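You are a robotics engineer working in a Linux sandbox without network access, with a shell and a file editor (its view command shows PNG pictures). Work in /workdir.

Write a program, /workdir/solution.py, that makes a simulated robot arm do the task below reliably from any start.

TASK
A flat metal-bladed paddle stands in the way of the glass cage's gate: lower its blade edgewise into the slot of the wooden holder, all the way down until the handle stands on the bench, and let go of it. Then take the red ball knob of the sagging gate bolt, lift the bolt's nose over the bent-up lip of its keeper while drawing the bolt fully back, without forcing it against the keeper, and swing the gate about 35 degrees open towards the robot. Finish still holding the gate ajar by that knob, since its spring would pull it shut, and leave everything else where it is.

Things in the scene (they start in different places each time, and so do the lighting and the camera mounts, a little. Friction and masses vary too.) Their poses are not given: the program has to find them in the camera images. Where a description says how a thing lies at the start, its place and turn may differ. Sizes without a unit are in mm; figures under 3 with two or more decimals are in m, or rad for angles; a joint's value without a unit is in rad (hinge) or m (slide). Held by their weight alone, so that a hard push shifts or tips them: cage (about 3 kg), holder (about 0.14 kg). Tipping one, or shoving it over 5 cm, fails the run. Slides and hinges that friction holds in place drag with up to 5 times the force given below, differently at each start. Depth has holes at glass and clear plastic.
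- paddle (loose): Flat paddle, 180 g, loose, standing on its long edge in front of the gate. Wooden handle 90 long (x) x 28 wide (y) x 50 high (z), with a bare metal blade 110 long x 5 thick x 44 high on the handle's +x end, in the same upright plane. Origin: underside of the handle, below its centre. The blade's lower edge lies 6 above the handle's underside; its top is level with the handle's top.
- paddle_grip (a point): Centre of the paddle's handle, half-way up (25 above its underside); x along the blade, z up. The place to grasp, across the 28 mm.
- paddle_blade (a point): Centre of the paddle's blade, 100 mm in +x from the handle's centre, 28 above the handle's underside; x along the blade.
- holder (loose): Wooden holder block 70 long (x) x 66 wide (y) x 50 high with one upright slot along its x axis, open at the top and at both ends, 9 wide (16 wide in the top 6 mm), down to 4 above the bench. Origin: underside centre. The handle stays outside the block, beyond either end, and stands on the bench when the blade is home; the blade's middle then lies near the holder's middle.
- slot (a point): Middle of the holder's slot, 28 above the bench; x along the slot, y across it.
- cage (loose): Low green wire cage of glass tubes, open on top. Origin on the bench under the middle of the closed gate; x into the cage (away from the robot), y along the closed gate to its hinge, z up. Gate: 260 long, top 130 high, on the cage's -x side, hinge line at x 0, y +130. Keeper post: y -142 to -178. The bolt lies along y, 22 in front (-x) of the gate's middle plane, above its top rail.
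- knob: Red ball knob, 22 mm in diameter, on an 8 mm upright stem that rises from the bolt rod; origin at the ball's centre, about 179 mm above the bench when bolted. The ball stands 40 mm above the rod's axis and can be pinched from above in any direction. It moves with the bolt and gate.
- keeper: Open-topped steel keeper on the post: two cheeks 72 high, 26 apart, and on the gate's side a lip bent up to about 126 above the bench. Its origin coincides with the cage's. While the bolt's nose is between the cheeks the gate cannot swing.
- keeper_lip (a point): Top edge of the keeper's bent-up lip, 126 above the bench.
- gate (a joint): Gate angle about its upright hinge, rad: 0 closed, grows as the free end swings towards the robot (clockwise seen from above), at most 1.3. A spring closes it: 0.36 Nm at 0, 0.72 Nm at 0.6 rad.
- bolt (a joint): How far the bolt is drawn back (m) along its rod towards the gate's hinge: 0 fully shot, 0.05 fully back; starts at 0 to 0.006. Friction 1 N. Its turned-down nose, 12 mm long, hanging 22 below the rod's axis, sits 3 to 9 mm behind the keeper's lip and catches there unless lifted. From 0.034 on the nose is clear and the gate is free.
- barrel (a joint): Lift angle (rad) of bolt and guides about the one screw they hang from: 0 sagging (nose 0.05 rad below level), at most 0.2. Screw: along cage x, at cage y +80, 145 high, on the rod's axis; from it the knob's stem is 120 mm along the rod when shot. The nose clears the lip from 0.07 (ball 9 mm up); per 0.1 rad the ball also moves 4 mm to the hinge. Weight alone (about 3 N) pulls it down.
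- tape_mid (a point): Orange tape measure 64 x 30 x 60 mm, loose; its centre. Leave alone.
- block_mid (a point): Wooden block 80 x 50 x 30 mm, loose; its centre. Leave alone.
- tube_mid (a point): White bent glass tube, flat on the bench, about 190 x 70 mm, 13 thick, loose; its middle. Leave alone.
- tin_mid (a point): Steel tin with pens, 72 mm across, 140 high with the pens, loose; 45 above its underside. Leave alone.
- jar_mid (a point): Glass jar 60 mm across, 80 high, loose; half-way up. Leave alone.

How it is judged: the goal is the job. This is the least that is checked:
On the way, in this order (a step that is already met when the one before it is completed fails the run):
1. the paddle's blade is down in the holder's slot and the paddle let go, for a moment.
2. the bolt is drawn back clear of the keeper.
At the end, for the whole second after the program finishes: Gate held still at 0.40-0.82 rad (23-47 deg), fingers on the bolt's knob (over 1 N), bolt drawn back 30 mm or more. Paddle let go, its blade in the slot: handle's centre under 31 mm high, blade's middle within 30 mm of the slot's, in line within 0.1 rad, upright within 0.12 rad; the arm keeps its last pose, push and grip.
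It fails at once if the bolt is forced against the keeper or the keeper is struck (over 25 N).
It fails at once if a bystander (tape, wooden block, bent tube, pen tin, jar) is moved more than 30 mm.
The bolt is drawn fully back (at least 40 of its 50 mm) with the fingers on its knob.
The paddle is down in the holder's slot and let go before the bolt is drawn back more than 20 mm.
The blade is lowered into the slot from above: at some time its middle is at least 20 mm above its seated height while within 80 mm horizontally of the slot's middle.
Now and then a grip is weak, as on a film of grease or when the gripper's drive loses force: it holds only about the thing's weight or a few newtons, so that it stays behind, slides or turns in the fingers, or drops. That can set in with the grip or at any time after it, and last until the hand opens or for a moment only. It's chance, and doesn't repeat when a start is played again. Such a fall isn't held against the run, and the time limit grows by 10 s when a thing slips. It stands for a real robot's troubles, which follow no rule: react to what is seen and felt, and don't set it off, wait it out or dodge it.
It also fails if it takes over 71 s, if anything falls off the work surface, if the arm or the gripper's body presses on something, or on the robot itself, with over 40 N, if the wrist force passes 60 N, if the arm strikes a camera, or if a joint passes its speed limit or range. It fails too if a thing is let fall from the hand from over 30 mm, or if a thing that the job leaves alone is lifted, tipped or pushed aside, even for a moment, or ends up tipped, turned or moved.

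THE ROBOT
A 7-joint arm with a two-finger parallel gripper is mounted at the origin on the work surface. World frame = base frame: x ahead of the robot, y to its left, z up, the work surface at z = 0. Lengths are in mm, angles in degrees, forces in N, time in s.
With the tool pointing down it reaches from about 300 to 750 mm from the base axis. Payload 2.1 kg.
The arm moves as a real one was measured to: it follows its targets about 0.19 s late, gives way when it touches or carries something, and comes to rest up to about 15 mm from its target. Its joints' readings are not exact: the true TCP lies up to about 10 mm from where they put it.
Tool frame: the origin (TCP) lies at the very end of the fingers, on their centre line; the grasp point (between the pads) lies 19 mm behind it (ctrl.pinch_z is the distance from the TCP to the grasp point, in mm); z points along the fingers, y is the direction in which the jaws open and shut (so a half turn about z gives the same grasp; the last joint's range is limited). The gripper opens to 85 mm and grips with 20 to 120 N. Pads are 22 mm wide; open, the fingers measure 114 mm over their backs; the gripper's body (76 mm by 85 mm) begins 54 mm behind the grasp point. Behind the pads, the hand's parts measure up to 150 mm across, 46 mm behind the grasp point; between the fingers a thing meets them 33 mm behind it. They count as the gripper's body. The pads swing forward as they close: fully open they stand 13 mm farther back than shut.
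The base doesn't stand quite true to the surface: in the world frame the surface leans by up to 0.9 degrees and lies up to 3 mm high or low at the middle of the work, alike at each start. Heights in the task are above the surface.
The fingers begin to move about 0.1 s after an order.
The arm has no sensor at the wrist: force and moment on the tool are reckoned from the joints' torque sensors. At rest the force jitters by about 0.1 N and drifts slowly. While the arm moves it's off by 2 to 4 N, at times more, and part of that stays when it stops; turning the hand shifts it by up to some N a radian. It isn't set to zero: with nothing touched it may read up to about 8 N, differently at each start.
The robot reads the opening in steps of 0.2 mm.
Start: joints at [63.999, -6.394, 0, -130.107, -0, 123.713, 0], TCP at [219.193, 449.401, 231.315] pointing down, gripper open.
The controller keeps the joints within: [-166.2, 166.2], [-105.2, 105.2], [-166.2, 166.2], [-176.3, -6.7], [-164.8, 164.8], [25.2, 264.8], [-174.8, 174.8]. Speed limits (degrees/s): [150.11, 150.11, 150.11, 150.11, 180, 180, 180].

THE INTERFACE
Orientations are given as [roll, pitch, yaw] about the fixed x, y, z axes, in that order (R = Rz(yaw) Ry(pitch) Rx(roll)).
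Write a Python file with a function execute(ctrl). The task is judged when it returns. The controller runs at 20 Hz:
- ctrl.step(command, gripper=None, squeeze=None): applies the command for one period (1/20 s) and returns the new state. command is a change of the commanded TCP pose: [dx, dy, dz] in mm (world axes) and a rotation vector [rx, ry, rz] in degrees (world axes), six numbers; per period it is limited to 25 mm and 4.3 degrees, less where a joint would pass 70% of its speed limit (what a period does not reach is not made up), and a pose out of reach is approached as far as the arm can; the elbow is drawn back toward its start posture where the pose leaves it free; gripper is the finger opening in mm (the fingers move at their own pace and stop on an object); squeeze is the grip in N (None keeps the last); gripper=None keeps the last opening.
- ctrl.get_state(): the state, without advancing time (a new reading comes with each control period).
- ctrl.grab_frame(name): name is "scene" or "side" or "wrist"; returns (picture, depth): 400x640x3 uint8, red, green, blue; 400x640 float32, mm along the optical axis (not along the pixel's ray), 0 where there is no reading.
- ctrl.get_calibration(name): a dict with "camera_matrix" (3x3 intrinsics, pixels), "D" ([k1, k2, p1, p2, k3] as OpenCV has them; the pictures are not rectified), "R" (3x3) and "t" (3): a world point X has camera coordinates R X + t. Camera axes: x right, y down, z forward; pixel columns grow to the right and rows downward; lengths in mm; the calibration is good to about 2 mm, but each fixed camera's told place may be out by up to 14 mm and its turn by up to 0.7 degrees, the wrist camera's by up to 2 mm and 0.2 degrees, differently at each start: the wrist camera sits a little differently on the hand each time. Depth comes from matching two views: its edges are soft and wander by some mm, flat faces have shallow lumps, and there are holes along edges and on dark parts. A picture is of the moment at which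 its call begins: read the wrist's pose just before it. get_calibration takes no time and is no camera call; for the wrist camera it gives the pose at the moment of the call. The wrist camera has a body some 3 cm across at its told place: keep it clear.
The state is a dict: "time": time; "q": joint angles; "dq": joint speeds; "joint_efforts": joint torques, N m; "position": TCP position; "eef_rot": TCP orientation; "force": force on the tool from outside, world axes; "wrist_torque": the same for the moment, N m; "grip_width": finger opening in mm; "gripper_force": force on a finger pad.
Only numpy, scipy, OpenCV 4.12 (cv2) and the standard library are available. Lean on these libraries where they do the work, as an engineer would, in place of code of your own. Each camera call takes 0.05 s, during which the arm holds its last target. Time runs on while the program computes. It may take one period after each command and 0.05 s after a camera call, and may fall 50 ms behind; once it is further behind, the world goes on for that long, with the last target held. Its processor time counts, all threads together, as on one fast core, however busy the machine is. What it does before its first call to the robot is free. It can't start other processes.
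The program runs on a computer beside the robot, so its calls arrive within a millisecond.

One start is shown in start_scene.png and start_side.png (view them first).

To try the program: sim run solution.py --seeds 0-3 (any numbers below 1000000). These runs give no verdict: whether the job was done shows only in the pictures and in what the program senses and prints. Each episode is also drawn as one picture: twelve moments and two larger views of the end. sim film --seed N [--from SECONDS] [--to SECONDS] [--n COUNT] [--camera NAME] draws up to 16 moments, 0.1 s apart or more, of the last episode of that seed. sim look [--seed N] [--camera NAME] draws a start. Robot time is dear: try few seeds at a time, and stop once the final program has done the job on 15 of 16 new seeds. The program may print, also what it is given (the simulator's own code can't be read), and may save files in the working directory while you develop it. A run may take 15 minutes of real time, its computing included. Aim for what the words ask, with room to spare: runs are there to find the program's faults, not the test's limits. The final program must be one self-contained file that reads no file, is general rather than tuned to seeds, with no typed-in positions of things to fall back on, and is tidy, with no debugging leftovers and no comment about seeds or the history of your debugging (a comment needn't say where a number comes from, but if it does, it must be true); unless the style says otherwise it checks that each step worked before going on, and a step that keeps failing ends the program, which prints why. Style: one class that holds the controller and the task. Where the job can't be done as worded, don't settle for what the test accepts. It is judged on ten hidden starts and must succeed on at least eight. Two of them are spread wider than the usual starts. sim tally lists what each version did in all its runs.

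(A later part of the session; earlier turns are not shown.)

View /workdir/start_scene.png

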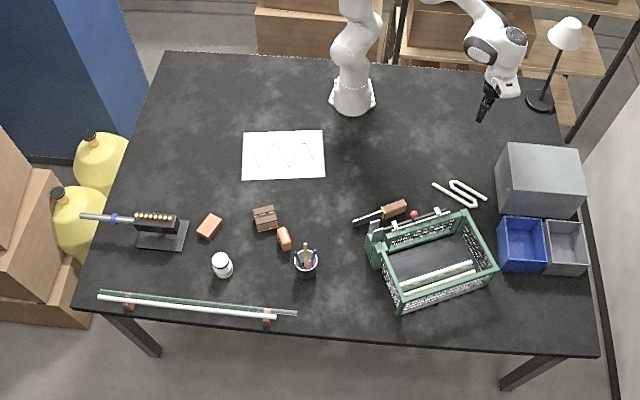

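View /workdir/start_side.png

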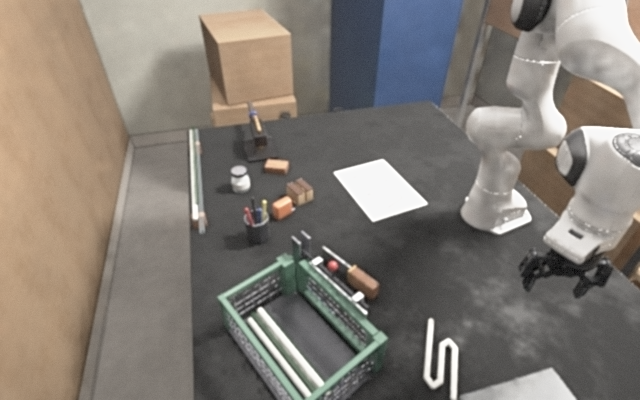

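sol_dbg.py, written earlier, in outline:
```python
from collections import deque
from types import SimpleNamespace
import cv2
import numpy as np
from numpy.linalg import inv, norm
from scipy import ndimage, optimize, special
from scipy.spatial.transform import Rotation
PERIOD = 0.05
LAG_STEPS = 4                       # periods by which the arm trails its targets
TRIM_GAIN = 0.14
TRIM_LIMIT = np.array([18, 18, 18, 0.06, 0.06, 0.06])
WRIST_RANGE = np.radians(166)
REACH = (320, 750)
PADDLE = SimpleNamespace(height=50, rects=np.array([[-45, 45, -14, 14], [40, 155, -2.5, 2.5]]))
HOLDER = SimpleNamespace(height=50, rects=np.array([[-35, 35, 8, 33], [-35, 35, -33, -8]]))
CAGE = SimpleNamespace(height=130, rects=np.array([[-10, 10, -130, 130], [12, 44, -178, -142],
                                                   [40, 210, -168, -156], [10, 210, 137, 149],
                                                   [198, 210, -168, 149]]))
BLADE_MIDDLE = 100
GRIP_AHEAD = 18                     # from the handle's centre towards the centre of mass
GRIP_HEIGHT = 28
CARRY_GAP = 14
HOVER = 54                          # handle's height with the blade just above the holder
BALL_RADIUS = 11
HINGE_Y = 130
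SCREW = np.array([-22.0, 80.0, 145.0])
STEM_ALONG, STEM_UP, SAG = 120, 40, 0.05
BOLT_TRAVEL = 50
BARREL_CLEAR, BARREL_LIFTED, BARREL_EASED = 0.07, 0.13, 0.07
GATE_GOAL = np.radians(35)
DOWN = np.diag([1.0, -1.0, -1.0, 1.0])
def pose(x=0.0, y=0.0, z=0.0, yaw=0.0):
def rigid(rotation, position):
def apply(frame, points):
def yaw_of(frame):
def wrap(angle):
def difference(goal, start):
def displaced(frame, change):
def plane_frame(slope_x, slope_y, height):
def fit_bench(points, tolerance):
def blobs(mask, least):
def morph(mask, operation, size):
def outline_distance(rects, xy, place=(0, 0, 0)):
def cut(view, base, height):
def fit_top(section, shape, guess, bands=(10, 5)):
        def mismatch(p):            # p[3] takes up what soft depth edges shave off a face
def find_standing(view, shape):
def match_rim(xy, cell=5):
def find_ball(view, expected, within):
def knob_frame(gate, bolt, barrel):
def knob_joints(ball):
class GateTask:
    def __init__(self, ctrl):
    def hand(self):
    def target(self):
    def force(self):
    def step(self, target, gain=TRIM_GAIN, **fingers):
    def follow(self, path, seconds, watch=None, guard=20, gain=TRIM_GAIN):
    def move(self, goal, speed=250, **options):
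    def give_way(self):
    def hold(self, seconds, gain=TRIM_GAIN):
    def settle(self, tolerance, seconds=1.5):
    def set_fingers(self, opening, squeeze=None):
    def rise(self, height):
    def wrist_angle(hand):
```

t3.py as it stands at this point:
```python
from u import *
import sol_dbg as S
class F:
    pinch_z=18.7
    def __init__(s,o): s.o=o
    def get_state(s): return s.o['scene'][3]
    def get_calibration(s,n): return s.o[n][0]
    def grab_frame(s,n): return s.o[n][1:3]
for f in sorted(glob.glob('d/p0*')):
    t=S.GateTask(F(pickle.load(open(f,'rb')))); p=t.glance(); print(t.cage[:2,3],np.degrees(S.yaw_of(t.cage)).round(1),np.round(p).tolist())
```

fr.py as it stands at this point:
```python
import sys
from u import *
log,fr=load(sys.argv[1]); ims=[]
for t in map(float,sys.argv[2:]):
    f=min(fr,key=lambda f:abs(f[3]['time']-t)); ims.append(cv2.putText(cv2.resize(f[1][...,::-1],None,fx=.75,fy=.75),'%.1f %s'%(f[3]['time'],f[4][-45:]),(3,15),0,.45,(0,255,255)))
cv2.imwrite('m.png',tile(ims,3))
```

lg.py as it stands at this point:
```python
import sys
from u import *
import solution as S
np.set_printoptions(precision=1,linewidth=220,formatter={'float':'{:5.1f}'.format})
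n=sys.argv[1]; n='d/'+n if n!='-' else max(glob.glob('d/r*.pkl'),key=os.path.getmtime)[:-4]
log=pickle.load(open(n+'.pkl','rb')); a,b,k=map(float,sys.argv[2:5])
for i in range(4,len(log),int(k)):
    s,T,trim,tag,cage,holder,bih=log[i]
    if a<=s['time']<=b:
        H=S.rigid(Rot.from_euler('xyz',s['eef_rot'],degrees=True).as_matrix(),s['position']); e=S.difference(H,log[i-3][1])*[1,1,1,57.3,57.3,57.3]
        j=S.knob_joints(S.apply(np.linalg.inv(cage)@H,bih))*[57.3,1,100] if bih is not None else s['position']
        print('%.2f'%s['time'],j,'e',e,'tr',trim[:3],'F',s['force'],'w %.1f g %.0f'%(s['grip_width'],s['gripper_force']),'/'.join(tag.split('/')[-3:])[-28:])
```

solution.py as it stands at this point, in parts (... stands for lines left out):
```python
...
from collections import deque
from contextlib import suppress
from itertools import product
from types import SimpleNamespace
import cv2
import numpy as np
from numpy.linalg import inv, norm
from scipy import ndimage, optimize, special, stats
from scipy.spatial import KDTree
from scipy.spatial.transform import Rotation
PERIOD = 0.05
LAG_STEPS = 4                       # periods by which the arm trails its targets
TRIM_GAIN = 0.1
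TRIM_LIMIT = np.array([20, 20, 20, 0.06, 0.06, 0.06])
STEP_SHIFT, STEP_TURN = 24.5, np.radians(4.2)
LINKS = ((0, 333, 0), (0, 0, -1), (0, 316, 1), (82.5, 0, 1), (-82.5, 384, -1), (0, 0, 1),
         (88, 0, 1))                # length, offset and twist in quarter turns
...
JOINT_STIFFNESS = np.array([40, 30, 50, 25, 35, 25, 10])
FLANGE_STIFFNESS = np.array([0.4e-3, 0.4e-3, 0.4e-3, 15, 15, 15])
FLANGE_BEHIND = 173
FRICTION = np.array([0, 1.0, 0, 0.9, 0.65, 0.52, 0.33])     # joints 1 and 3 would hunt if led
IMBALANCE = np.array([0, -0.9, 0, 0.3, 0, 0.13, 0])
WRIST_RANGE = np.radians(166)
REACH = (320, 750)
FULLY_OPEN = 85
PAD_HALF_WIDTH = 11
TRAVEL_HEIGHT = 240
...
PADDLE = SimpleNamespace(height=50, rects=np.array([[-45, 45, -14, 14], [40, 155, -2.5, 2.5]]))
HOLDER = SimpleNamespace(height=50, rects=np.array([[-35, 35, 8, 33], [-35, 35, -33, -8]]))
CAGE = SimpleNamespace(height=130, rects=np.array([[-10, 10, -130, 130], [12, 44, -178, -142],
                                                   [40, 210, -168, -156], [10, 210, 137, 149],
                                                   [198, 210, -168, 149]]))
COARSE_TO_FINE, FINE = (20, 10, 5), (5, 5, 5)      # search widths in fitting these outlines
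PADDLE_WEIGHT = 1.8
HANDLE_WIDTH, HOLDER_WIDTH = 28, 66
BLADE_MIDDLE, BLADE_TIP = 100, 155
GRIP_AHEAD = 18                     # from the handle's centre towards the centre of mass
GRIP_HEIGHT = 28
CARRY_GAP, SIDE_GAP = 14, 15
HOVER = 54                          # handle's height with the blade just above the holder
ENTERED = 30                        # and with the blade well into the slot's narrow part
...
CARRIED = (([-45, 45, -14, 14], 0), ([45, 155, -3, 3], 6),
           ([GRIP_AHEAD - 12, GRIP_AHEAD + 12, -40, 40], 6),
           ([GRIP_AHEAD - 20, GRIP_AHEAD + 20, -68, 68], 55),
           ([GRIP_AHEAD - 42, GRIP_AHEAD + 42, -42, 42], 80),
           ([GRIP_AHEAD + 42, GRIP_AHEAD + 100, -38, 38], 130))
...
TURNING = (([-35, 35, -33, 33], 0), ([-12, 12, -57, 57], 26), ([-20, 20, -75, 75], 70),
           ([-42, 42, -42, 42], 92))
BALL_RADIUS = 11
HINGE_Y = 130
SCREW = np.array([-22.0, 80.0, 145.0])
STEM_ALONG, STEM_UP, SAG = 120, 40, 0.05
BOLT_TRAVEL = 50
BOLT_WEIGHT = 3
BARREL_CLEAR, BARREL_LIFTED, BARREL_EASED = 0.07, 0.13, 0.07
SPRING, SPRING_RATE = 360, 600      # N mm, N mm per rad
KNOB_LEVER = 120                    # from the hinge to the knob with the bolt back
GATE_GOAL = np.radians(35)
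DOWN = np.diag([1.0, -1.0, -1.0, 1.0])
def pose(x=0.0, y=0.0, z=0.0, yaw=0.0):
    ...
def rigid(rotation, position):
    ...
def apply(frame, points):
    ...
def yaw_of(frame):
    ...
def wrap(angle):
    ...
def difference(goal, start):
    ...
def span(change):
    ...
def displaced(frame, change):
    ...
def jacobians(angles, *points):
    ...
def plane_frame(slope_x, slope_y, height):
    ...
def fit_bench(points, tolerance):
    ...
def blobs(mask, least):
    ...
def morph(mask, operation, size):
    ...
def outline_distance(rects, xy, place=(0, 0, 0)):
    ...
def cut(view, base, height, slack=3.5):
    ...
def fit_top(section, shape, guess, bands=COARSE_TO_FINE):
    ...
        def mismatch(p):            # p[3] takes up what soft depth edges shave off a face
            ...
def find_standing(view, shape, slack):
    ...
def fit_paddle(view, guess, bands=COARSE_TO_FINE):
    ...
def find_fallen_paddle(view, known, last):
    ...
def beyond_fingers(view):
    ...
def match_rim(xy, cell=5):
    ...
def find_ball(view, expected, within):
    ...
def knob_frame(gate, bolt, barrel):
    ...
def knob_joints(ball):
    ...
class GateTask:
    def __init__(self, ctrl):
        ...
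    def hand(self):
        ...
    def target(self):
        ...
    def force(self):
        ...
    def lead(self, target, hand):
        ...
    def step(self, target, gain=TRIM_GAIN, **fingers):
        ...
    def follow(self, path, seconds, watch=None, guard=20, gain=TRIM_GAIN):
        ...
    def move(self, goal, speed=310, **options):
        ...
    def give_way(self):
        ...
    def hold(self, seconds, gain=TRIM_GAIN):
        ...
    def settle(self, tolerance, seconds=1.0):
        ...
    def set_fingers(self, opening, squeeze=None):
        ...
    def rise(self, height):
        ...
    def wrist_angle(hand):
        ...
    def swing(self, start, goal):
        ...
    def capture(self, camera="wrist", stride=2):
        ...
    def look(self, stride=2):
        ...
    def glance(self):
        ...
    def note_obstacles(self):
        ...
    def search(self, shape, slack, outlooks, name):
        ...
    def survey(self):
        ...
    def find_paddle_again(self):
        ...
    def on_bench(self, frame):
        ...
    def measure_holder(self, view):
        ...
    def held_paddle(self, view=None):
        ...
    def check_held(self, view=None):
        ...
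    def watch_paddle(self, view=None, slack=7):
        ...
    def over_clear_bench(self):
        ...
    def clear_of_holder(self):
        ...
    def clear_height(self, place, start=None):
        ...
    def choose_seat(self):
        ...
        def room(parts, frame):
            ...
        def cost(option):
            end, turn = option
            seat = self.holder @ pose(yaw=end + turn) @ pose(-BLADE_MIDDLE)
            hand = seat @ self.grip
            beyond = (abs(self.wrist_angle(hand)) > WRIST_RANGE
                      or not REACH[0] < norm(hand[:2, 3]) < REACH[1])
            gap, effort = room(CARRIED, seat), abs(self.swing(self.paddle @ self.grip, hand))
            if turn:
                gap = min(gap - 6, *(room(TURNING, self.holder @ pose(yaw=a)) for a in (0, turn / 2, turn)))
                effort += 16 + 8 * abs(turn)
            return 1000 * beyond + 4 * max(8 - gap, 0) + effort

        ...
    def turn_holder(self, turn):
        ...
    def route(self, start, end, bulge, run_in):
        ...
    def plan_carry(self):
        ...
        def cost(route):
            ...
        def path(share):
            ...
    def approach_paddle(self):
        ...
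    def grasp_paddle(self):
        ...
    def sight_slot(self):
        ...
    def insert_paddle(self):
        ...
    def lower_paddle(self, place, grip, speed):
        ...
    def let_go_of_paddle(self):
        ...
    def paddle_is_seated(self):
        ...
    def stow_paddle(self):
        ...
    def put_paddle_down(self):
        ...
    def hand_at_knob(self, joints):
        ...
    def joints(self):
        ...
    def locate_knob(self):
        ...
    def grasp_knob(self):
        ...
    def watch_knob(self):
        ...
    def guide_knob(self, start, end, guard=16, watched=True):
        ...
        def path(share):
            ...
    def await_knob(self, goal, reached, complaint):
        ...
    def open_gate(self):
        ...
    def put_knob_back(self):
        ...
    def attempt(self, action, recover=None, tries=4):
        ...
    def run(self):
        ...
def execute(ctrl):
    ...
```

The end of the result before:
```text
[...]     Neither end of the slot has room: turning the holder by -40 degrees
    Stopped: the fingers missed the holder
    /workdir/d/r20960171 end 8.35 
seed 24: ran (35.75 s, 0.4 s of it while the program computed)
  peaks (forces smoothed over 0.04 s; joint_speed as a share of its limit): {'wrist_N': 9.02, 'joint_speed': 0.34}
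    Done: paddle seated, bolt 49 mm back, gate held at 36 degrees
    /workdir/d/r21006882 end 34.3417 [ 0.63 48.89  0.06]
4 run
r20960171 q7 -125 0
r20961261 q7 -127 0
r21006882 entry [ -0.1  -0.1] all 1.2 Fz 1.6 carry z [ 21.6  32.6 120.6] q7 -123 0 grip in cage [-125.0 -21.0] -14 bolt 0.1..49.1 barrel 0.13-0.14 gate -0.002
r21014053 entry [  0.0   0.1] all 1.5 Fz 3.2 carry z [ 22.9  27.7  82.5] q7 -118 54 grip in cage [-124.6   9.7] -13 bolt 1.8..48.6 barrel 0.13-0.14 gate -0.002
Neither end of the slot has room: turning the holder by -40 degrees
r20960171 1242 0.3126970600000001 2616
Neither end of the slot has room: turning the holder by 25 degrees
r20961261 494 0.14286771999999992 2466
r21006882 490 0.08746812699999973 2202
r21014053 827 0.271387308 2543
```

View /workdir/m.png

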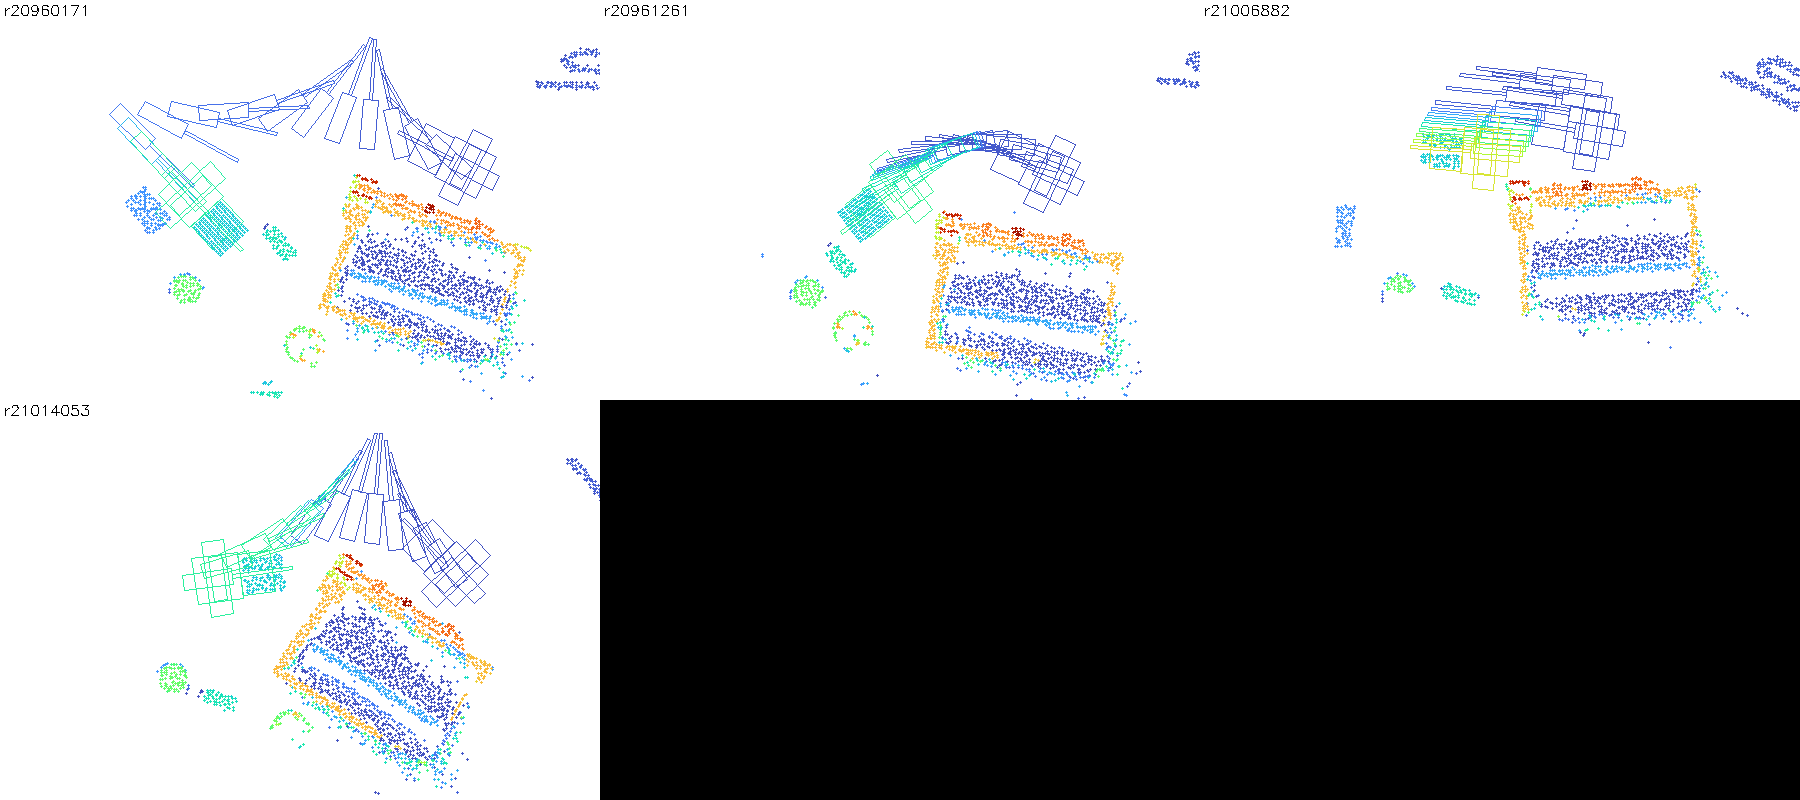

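```bash
cd /workdir; tail -4 d/r20961261.txt; python3 lg.py r20961261 7.5 9 1 | cut -c1-175; sed 's/^            return 1000 \* beyond + 4/            if abs(turn)<0.1: print(end,turn,beyond,gap,effort,hand[:2,3],[np.sort(outline_distance([r], others[others[:, 2] > u], (*seat[:2,3],yaw_of(seat))))[:3] for r,u in CARRIED])\n&/' solution.py > sol_dbg.py; sed 's/import solution/import sol_dbg/' pl.py > t3.py; python3 t3.py r20961261 r21006882; python3 fr.py r20961261 3.7 7
```

View /workdir/m.png

```text
4.46 find_standing [ 591.51 -218.51    5.61   -0.61    1.57  102.77]
4.46 survey 
6.30 fit_top ([ 593.71 -212.87    6.61   -0.85    1.51  104.94], 0.86)
8.25 set_fingers 60.62
7.50 [593.4 -211.8  35.1] e [  0.3   0.7   3.6   0.1  -0.0  -0.3] tr [  2.7  -0.9   1.6] F [  0.3   3.3   2.2] w 85.3 g 0 turn_holder/move/follow
7.55 [593.7 -211.4  32.9] e [  0.6   1.1   2.9   0.2  -0.0  -0.3] tr [  2.7  -1.0   1.3] F [  0.8   2.3   1.4] w 85.3 g 0 oose_seat/turn_holder/settle
7.60 [594.0 -211.0  31.1] e [  0.8   1.4   2.2   0.3  -0.1  -0.3] tr [  2.6  -1.1   1.0] F [ -0.1   2.7   1.7] w 85.3 g 0 oose_seat/turn_holder/settle
7.65 [594.1 -210.7  29.7] e [  0.8   1.7   1.1   0.3  -0.1  -0.3] tr [  2.5  -1.2   0.8] F [  0.1   3.1   1.8] w 85.3 g 0 oose_seat/turn_holder/settle
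7.70 [593.9 -211.2  28.9] e [  0.7   1.2   0.3   0.2  -0.1  -0.2] tr [  2.4  -1.4   0.7] F [  0.3   2.8   1.6] w 85.3 g 0 oose_seat/turn_holder/settle
7.75 [593.6 -211.8  28.4] e [  0.4   0.6  -0.2   0.1  -0.0  -0.1] tr [  2.4  -1.5   0.6] F [  0.9   2.1   2.1] w 85.3 g 0 oose_seat/turn_holder/settle
7.80 [593.5 -212.2  28.3] e [  0.3   0.2  -0.3   0.1   0.0   0.0] tr [  2.3  -1.6   0.7] F [  0.7   3.5   1.9] w 85.3 g 0 oose_seat/turn_holder/settle
7.85 [593.4 -212.5  28.2] e [  0.2  -0.1  -0.4   0.0   0.0   0.1] tr [  2.3  -1.6   0.7] F [ -0.5   3.5   1.5] w 85.3 g 0 seat/turn_holder/set_fingers
7.90 [593.4 -212.6  28.3] e [  0.1  -0.2  -0.3  -0.0   0.0   0.1] tr [  2.3  -1.6   0.7] F [ -0.6   3.4   1.6] w 85.3 g 0 seat/turn_holder/set_fingers
7.95 [593.4 -212.5  28.3] e [  0.2  -0.1  -0.3  -0.0   0.0   0.1] tr [  2.3  -1.6   0.7] F [ -0.6   3.7   1.7] w 79.8 g 0 seat/turn_holder/set_fingers
8.00 [593.5 -212.4  28.3] e [  0.2   0.0  -0.3   0.0   0.0   0.1] tr [  2.3  -1.6   0.7] F [ -1.1   2.9   1.4] w 73.1 g 0 seat/turn_holder/set_fingers
8.05 [593.5 -212.0  28.2] e [  0.3   0.4  -0.4   0.1   0.0   0.1] tr [  2.3  -1.6   0.7] F [ -0.4   2.6   1.4] w 66.3 g 0 seat/turn_holder/set_fingers
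8.10 [593.9 -211.9  28.5] e [  0.6   0.5  -0.1   0.1  -0.1   0.1] tr [  2.3  -1.6   0.7] F [ -2.2   3.0   1.0] w 60.6 g 24 seat/turn_holder/set_fingers
8.15 [594.0 -212.1  29.0] e [  0.7   0.3   0.4   0.1  -0.1   0.1] tr [  2.3  -1.6   0.7] F [ -0.3   2.7   0.8] w 60.6 g 24 seat/turn_holder/set_fingers
8.20 [593.8 -212.4  29.0] e [  0.5   0.0   0.4   0.1  -0.1   0.2] tr [  2.3  -1.6   0.7] F [ -0.3   2.6   0.6] w 60.6 g 24 seat/turn_holder/set_fingers
8.25 [593.3 -212.6  28.8] e [  0.1  -0.2   0.2   0.0  -0.0   0.2] tr [  2.3  -1.6   0.7] F [  0.1   2.8   0.1] w 60.6 g 24 seat/turn_holder/set_fingers
0 -0.08726646259971647 False -13.378683710401674 19.26793598671871 [ 602.44 -299.5 ] [array([28.45, 31.57, 36.1 ]), array([39.45, 42.57, 47.1 ]), array([ 2.45,  5.57, 10.98]), array([-9.39, -8.63, -7.38]), array([60.83, 61.24, 62.42]), array([101.03, 101.14, 101.31])]
0 0.0 False -12.83933041982733 2.4825122993020745 [ 609.48 -298.22] [array([22.26, 24.99, 31.06]), array([33.26, 35.99, 42.06]), array([-2.67, -1.01,  5.32]), array([-16.39, -13.27, -12.84]), array([49.85, 49.97, 51.92]), array([93.25, 94.31, 94.7 ])]
0 0.08726646259971647 False -23.20205719448804 19.093347548533245 [ 616.38 -296.34] [array([15.79, 18.12, 25.32]), array([26.79, 29.12, 36.32]), array([-7.88, -5.56, -0.6 ]), array([-17.33, -17.29, -17.2 ]), array([37.76, 38.41, 39.5 ]), array([85.98, 86.15, 86.45])]
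3.141592653589793 -0.08726646259971647 False -3.451364119199262 17.269920068466543 [ 580.27 -137.07] [array([-1.14,  0.67,  3.61]), array([39.45, 42.57, 47.1 ]), array([28.42, 28.51, 29.48]), array([17.38, 18.63, 18.63]), array([2.55, 2.79, 3.02]), array([79.38, 80.63, 80.63])]
3.141592653589793 0.0 False 2.891057149174607 0.6590803542877193 [ 573.23 -138.34] [array([10.95, 12.99, 15.31]), array([33.26, 35.99, 42.06]), array([25.83, 26.7 , 28.47]), array([13.46, 15.13, 15.7 ]), array([1.27, 2.88, 2.89]), array([72.38, 72.78, 73.09])]
3.141592653589793 0.08726646259971647 False 1.154297879866263 17.44450850665201 [ 566.33 -140.23] [array([23.26, 25.1 , 26.8 ]), array([26.79, 29.12, 36.32]), array([23.46, 24.34, 25.2 ]), array([ 8.94, 12.33, 13.09]), array([4.63, 5.98, 7.15]), array([64.53, 64.68, 66.54])]
Neither end of the slot has room: turning the holder by 25 degrees
r20961261 494 0.14782862399999996 2466
0 -0.08726646259971647 False 71.99408431127526 19.82670700978534 [ 459.42 -345.49] [array([112.33, 113.26, 115.75]), array([75.72, 76.95, 77.99]), array([86.33, 87.26, 89.75]), array([170.46, 171.16, 171.45]), array([175.9 , 176.59, 177.4 ]), array([118.59, 119.4 , 122.36])]
0 0.0 False 73.06942067123074 3.0413102785446346 [ 466.52 -346.32] [array([ 99.43,  99.93, 102.43]), array([71.48, 72.36, 73.07]), array([73.43, 73.93, 76.43]), array([166.1 , 167.41, 168.31]), array([171.11, 172.89, 173.28]), array([114.89, 115.47, 118.76])]
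0 0.08726646259971647 False 60.26811283159981 19.65217092340148 [ 473.67 -346.52] [array([84.72, 86.67, 87.17]), array([66.27, 66.8 , 69.99]), array([62.59, 64.12, 67.06]), array([159.96, 161.87, 162.83]), array([164.92, 165.32, 166.45]), array([110.18, 110.52, 114.11])]
3.141592653589793 -0.08726646259971647 False 7.433200455674701 16.711149045399914 [ 485.5  -183.61] [array([18.82, 19.39, 19.87]), array([75.76, 76.98, 78.03]), array([36.76, 37.98, 39.03]), array([28.76, 29.98, 31.03]), array([11.93, 12.63, 13.43]), array([ 96.63,  97.43, 100.39])]
3.141592653589793 0.0 False 12.79900870974506 0.10028237504515869 [ 478.4  -182.78] [array([31.76, 32.92, 33.08]), array([71.52, 72.4 , 73.11]), array([32.52, 33.4 , 34.11]), array([24.52, 25.4 , 26.11]), array([ 8.93,  9.51, 12.8 ]), array([92.93, 93.51, 96.8 ])]
3.141592653589793 0.08726646259971647 False 11.606639593025825 16.885685131783774 [ 471.25 -182.58] [array([45.  , 45.56, 45.61]), array([66.32, 66.85, 69.99]), array([27.32, 29.03, 31.86]), array([19.32, 19.85, 20.22]), array([17.  , 17.56, 17.61]), array([88.23, 88.57, 92.16])]
3.141592653589793 0.0 False 12.79900870974506 0.10028237504515869 [ 478.4  -182.78] [array([31.76, 32.92, 33.08]), array([71.52, 72.4 , 73.11]), array([32.52, 33.4 , 34.11]), array([24.52, 25.4 , 26.11]), array([ 8.93,  9.51, 12.8 ]), array([92.93, 93.51, 96.8 ])]
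r21006882 490 0.0999600169999999 2202
```

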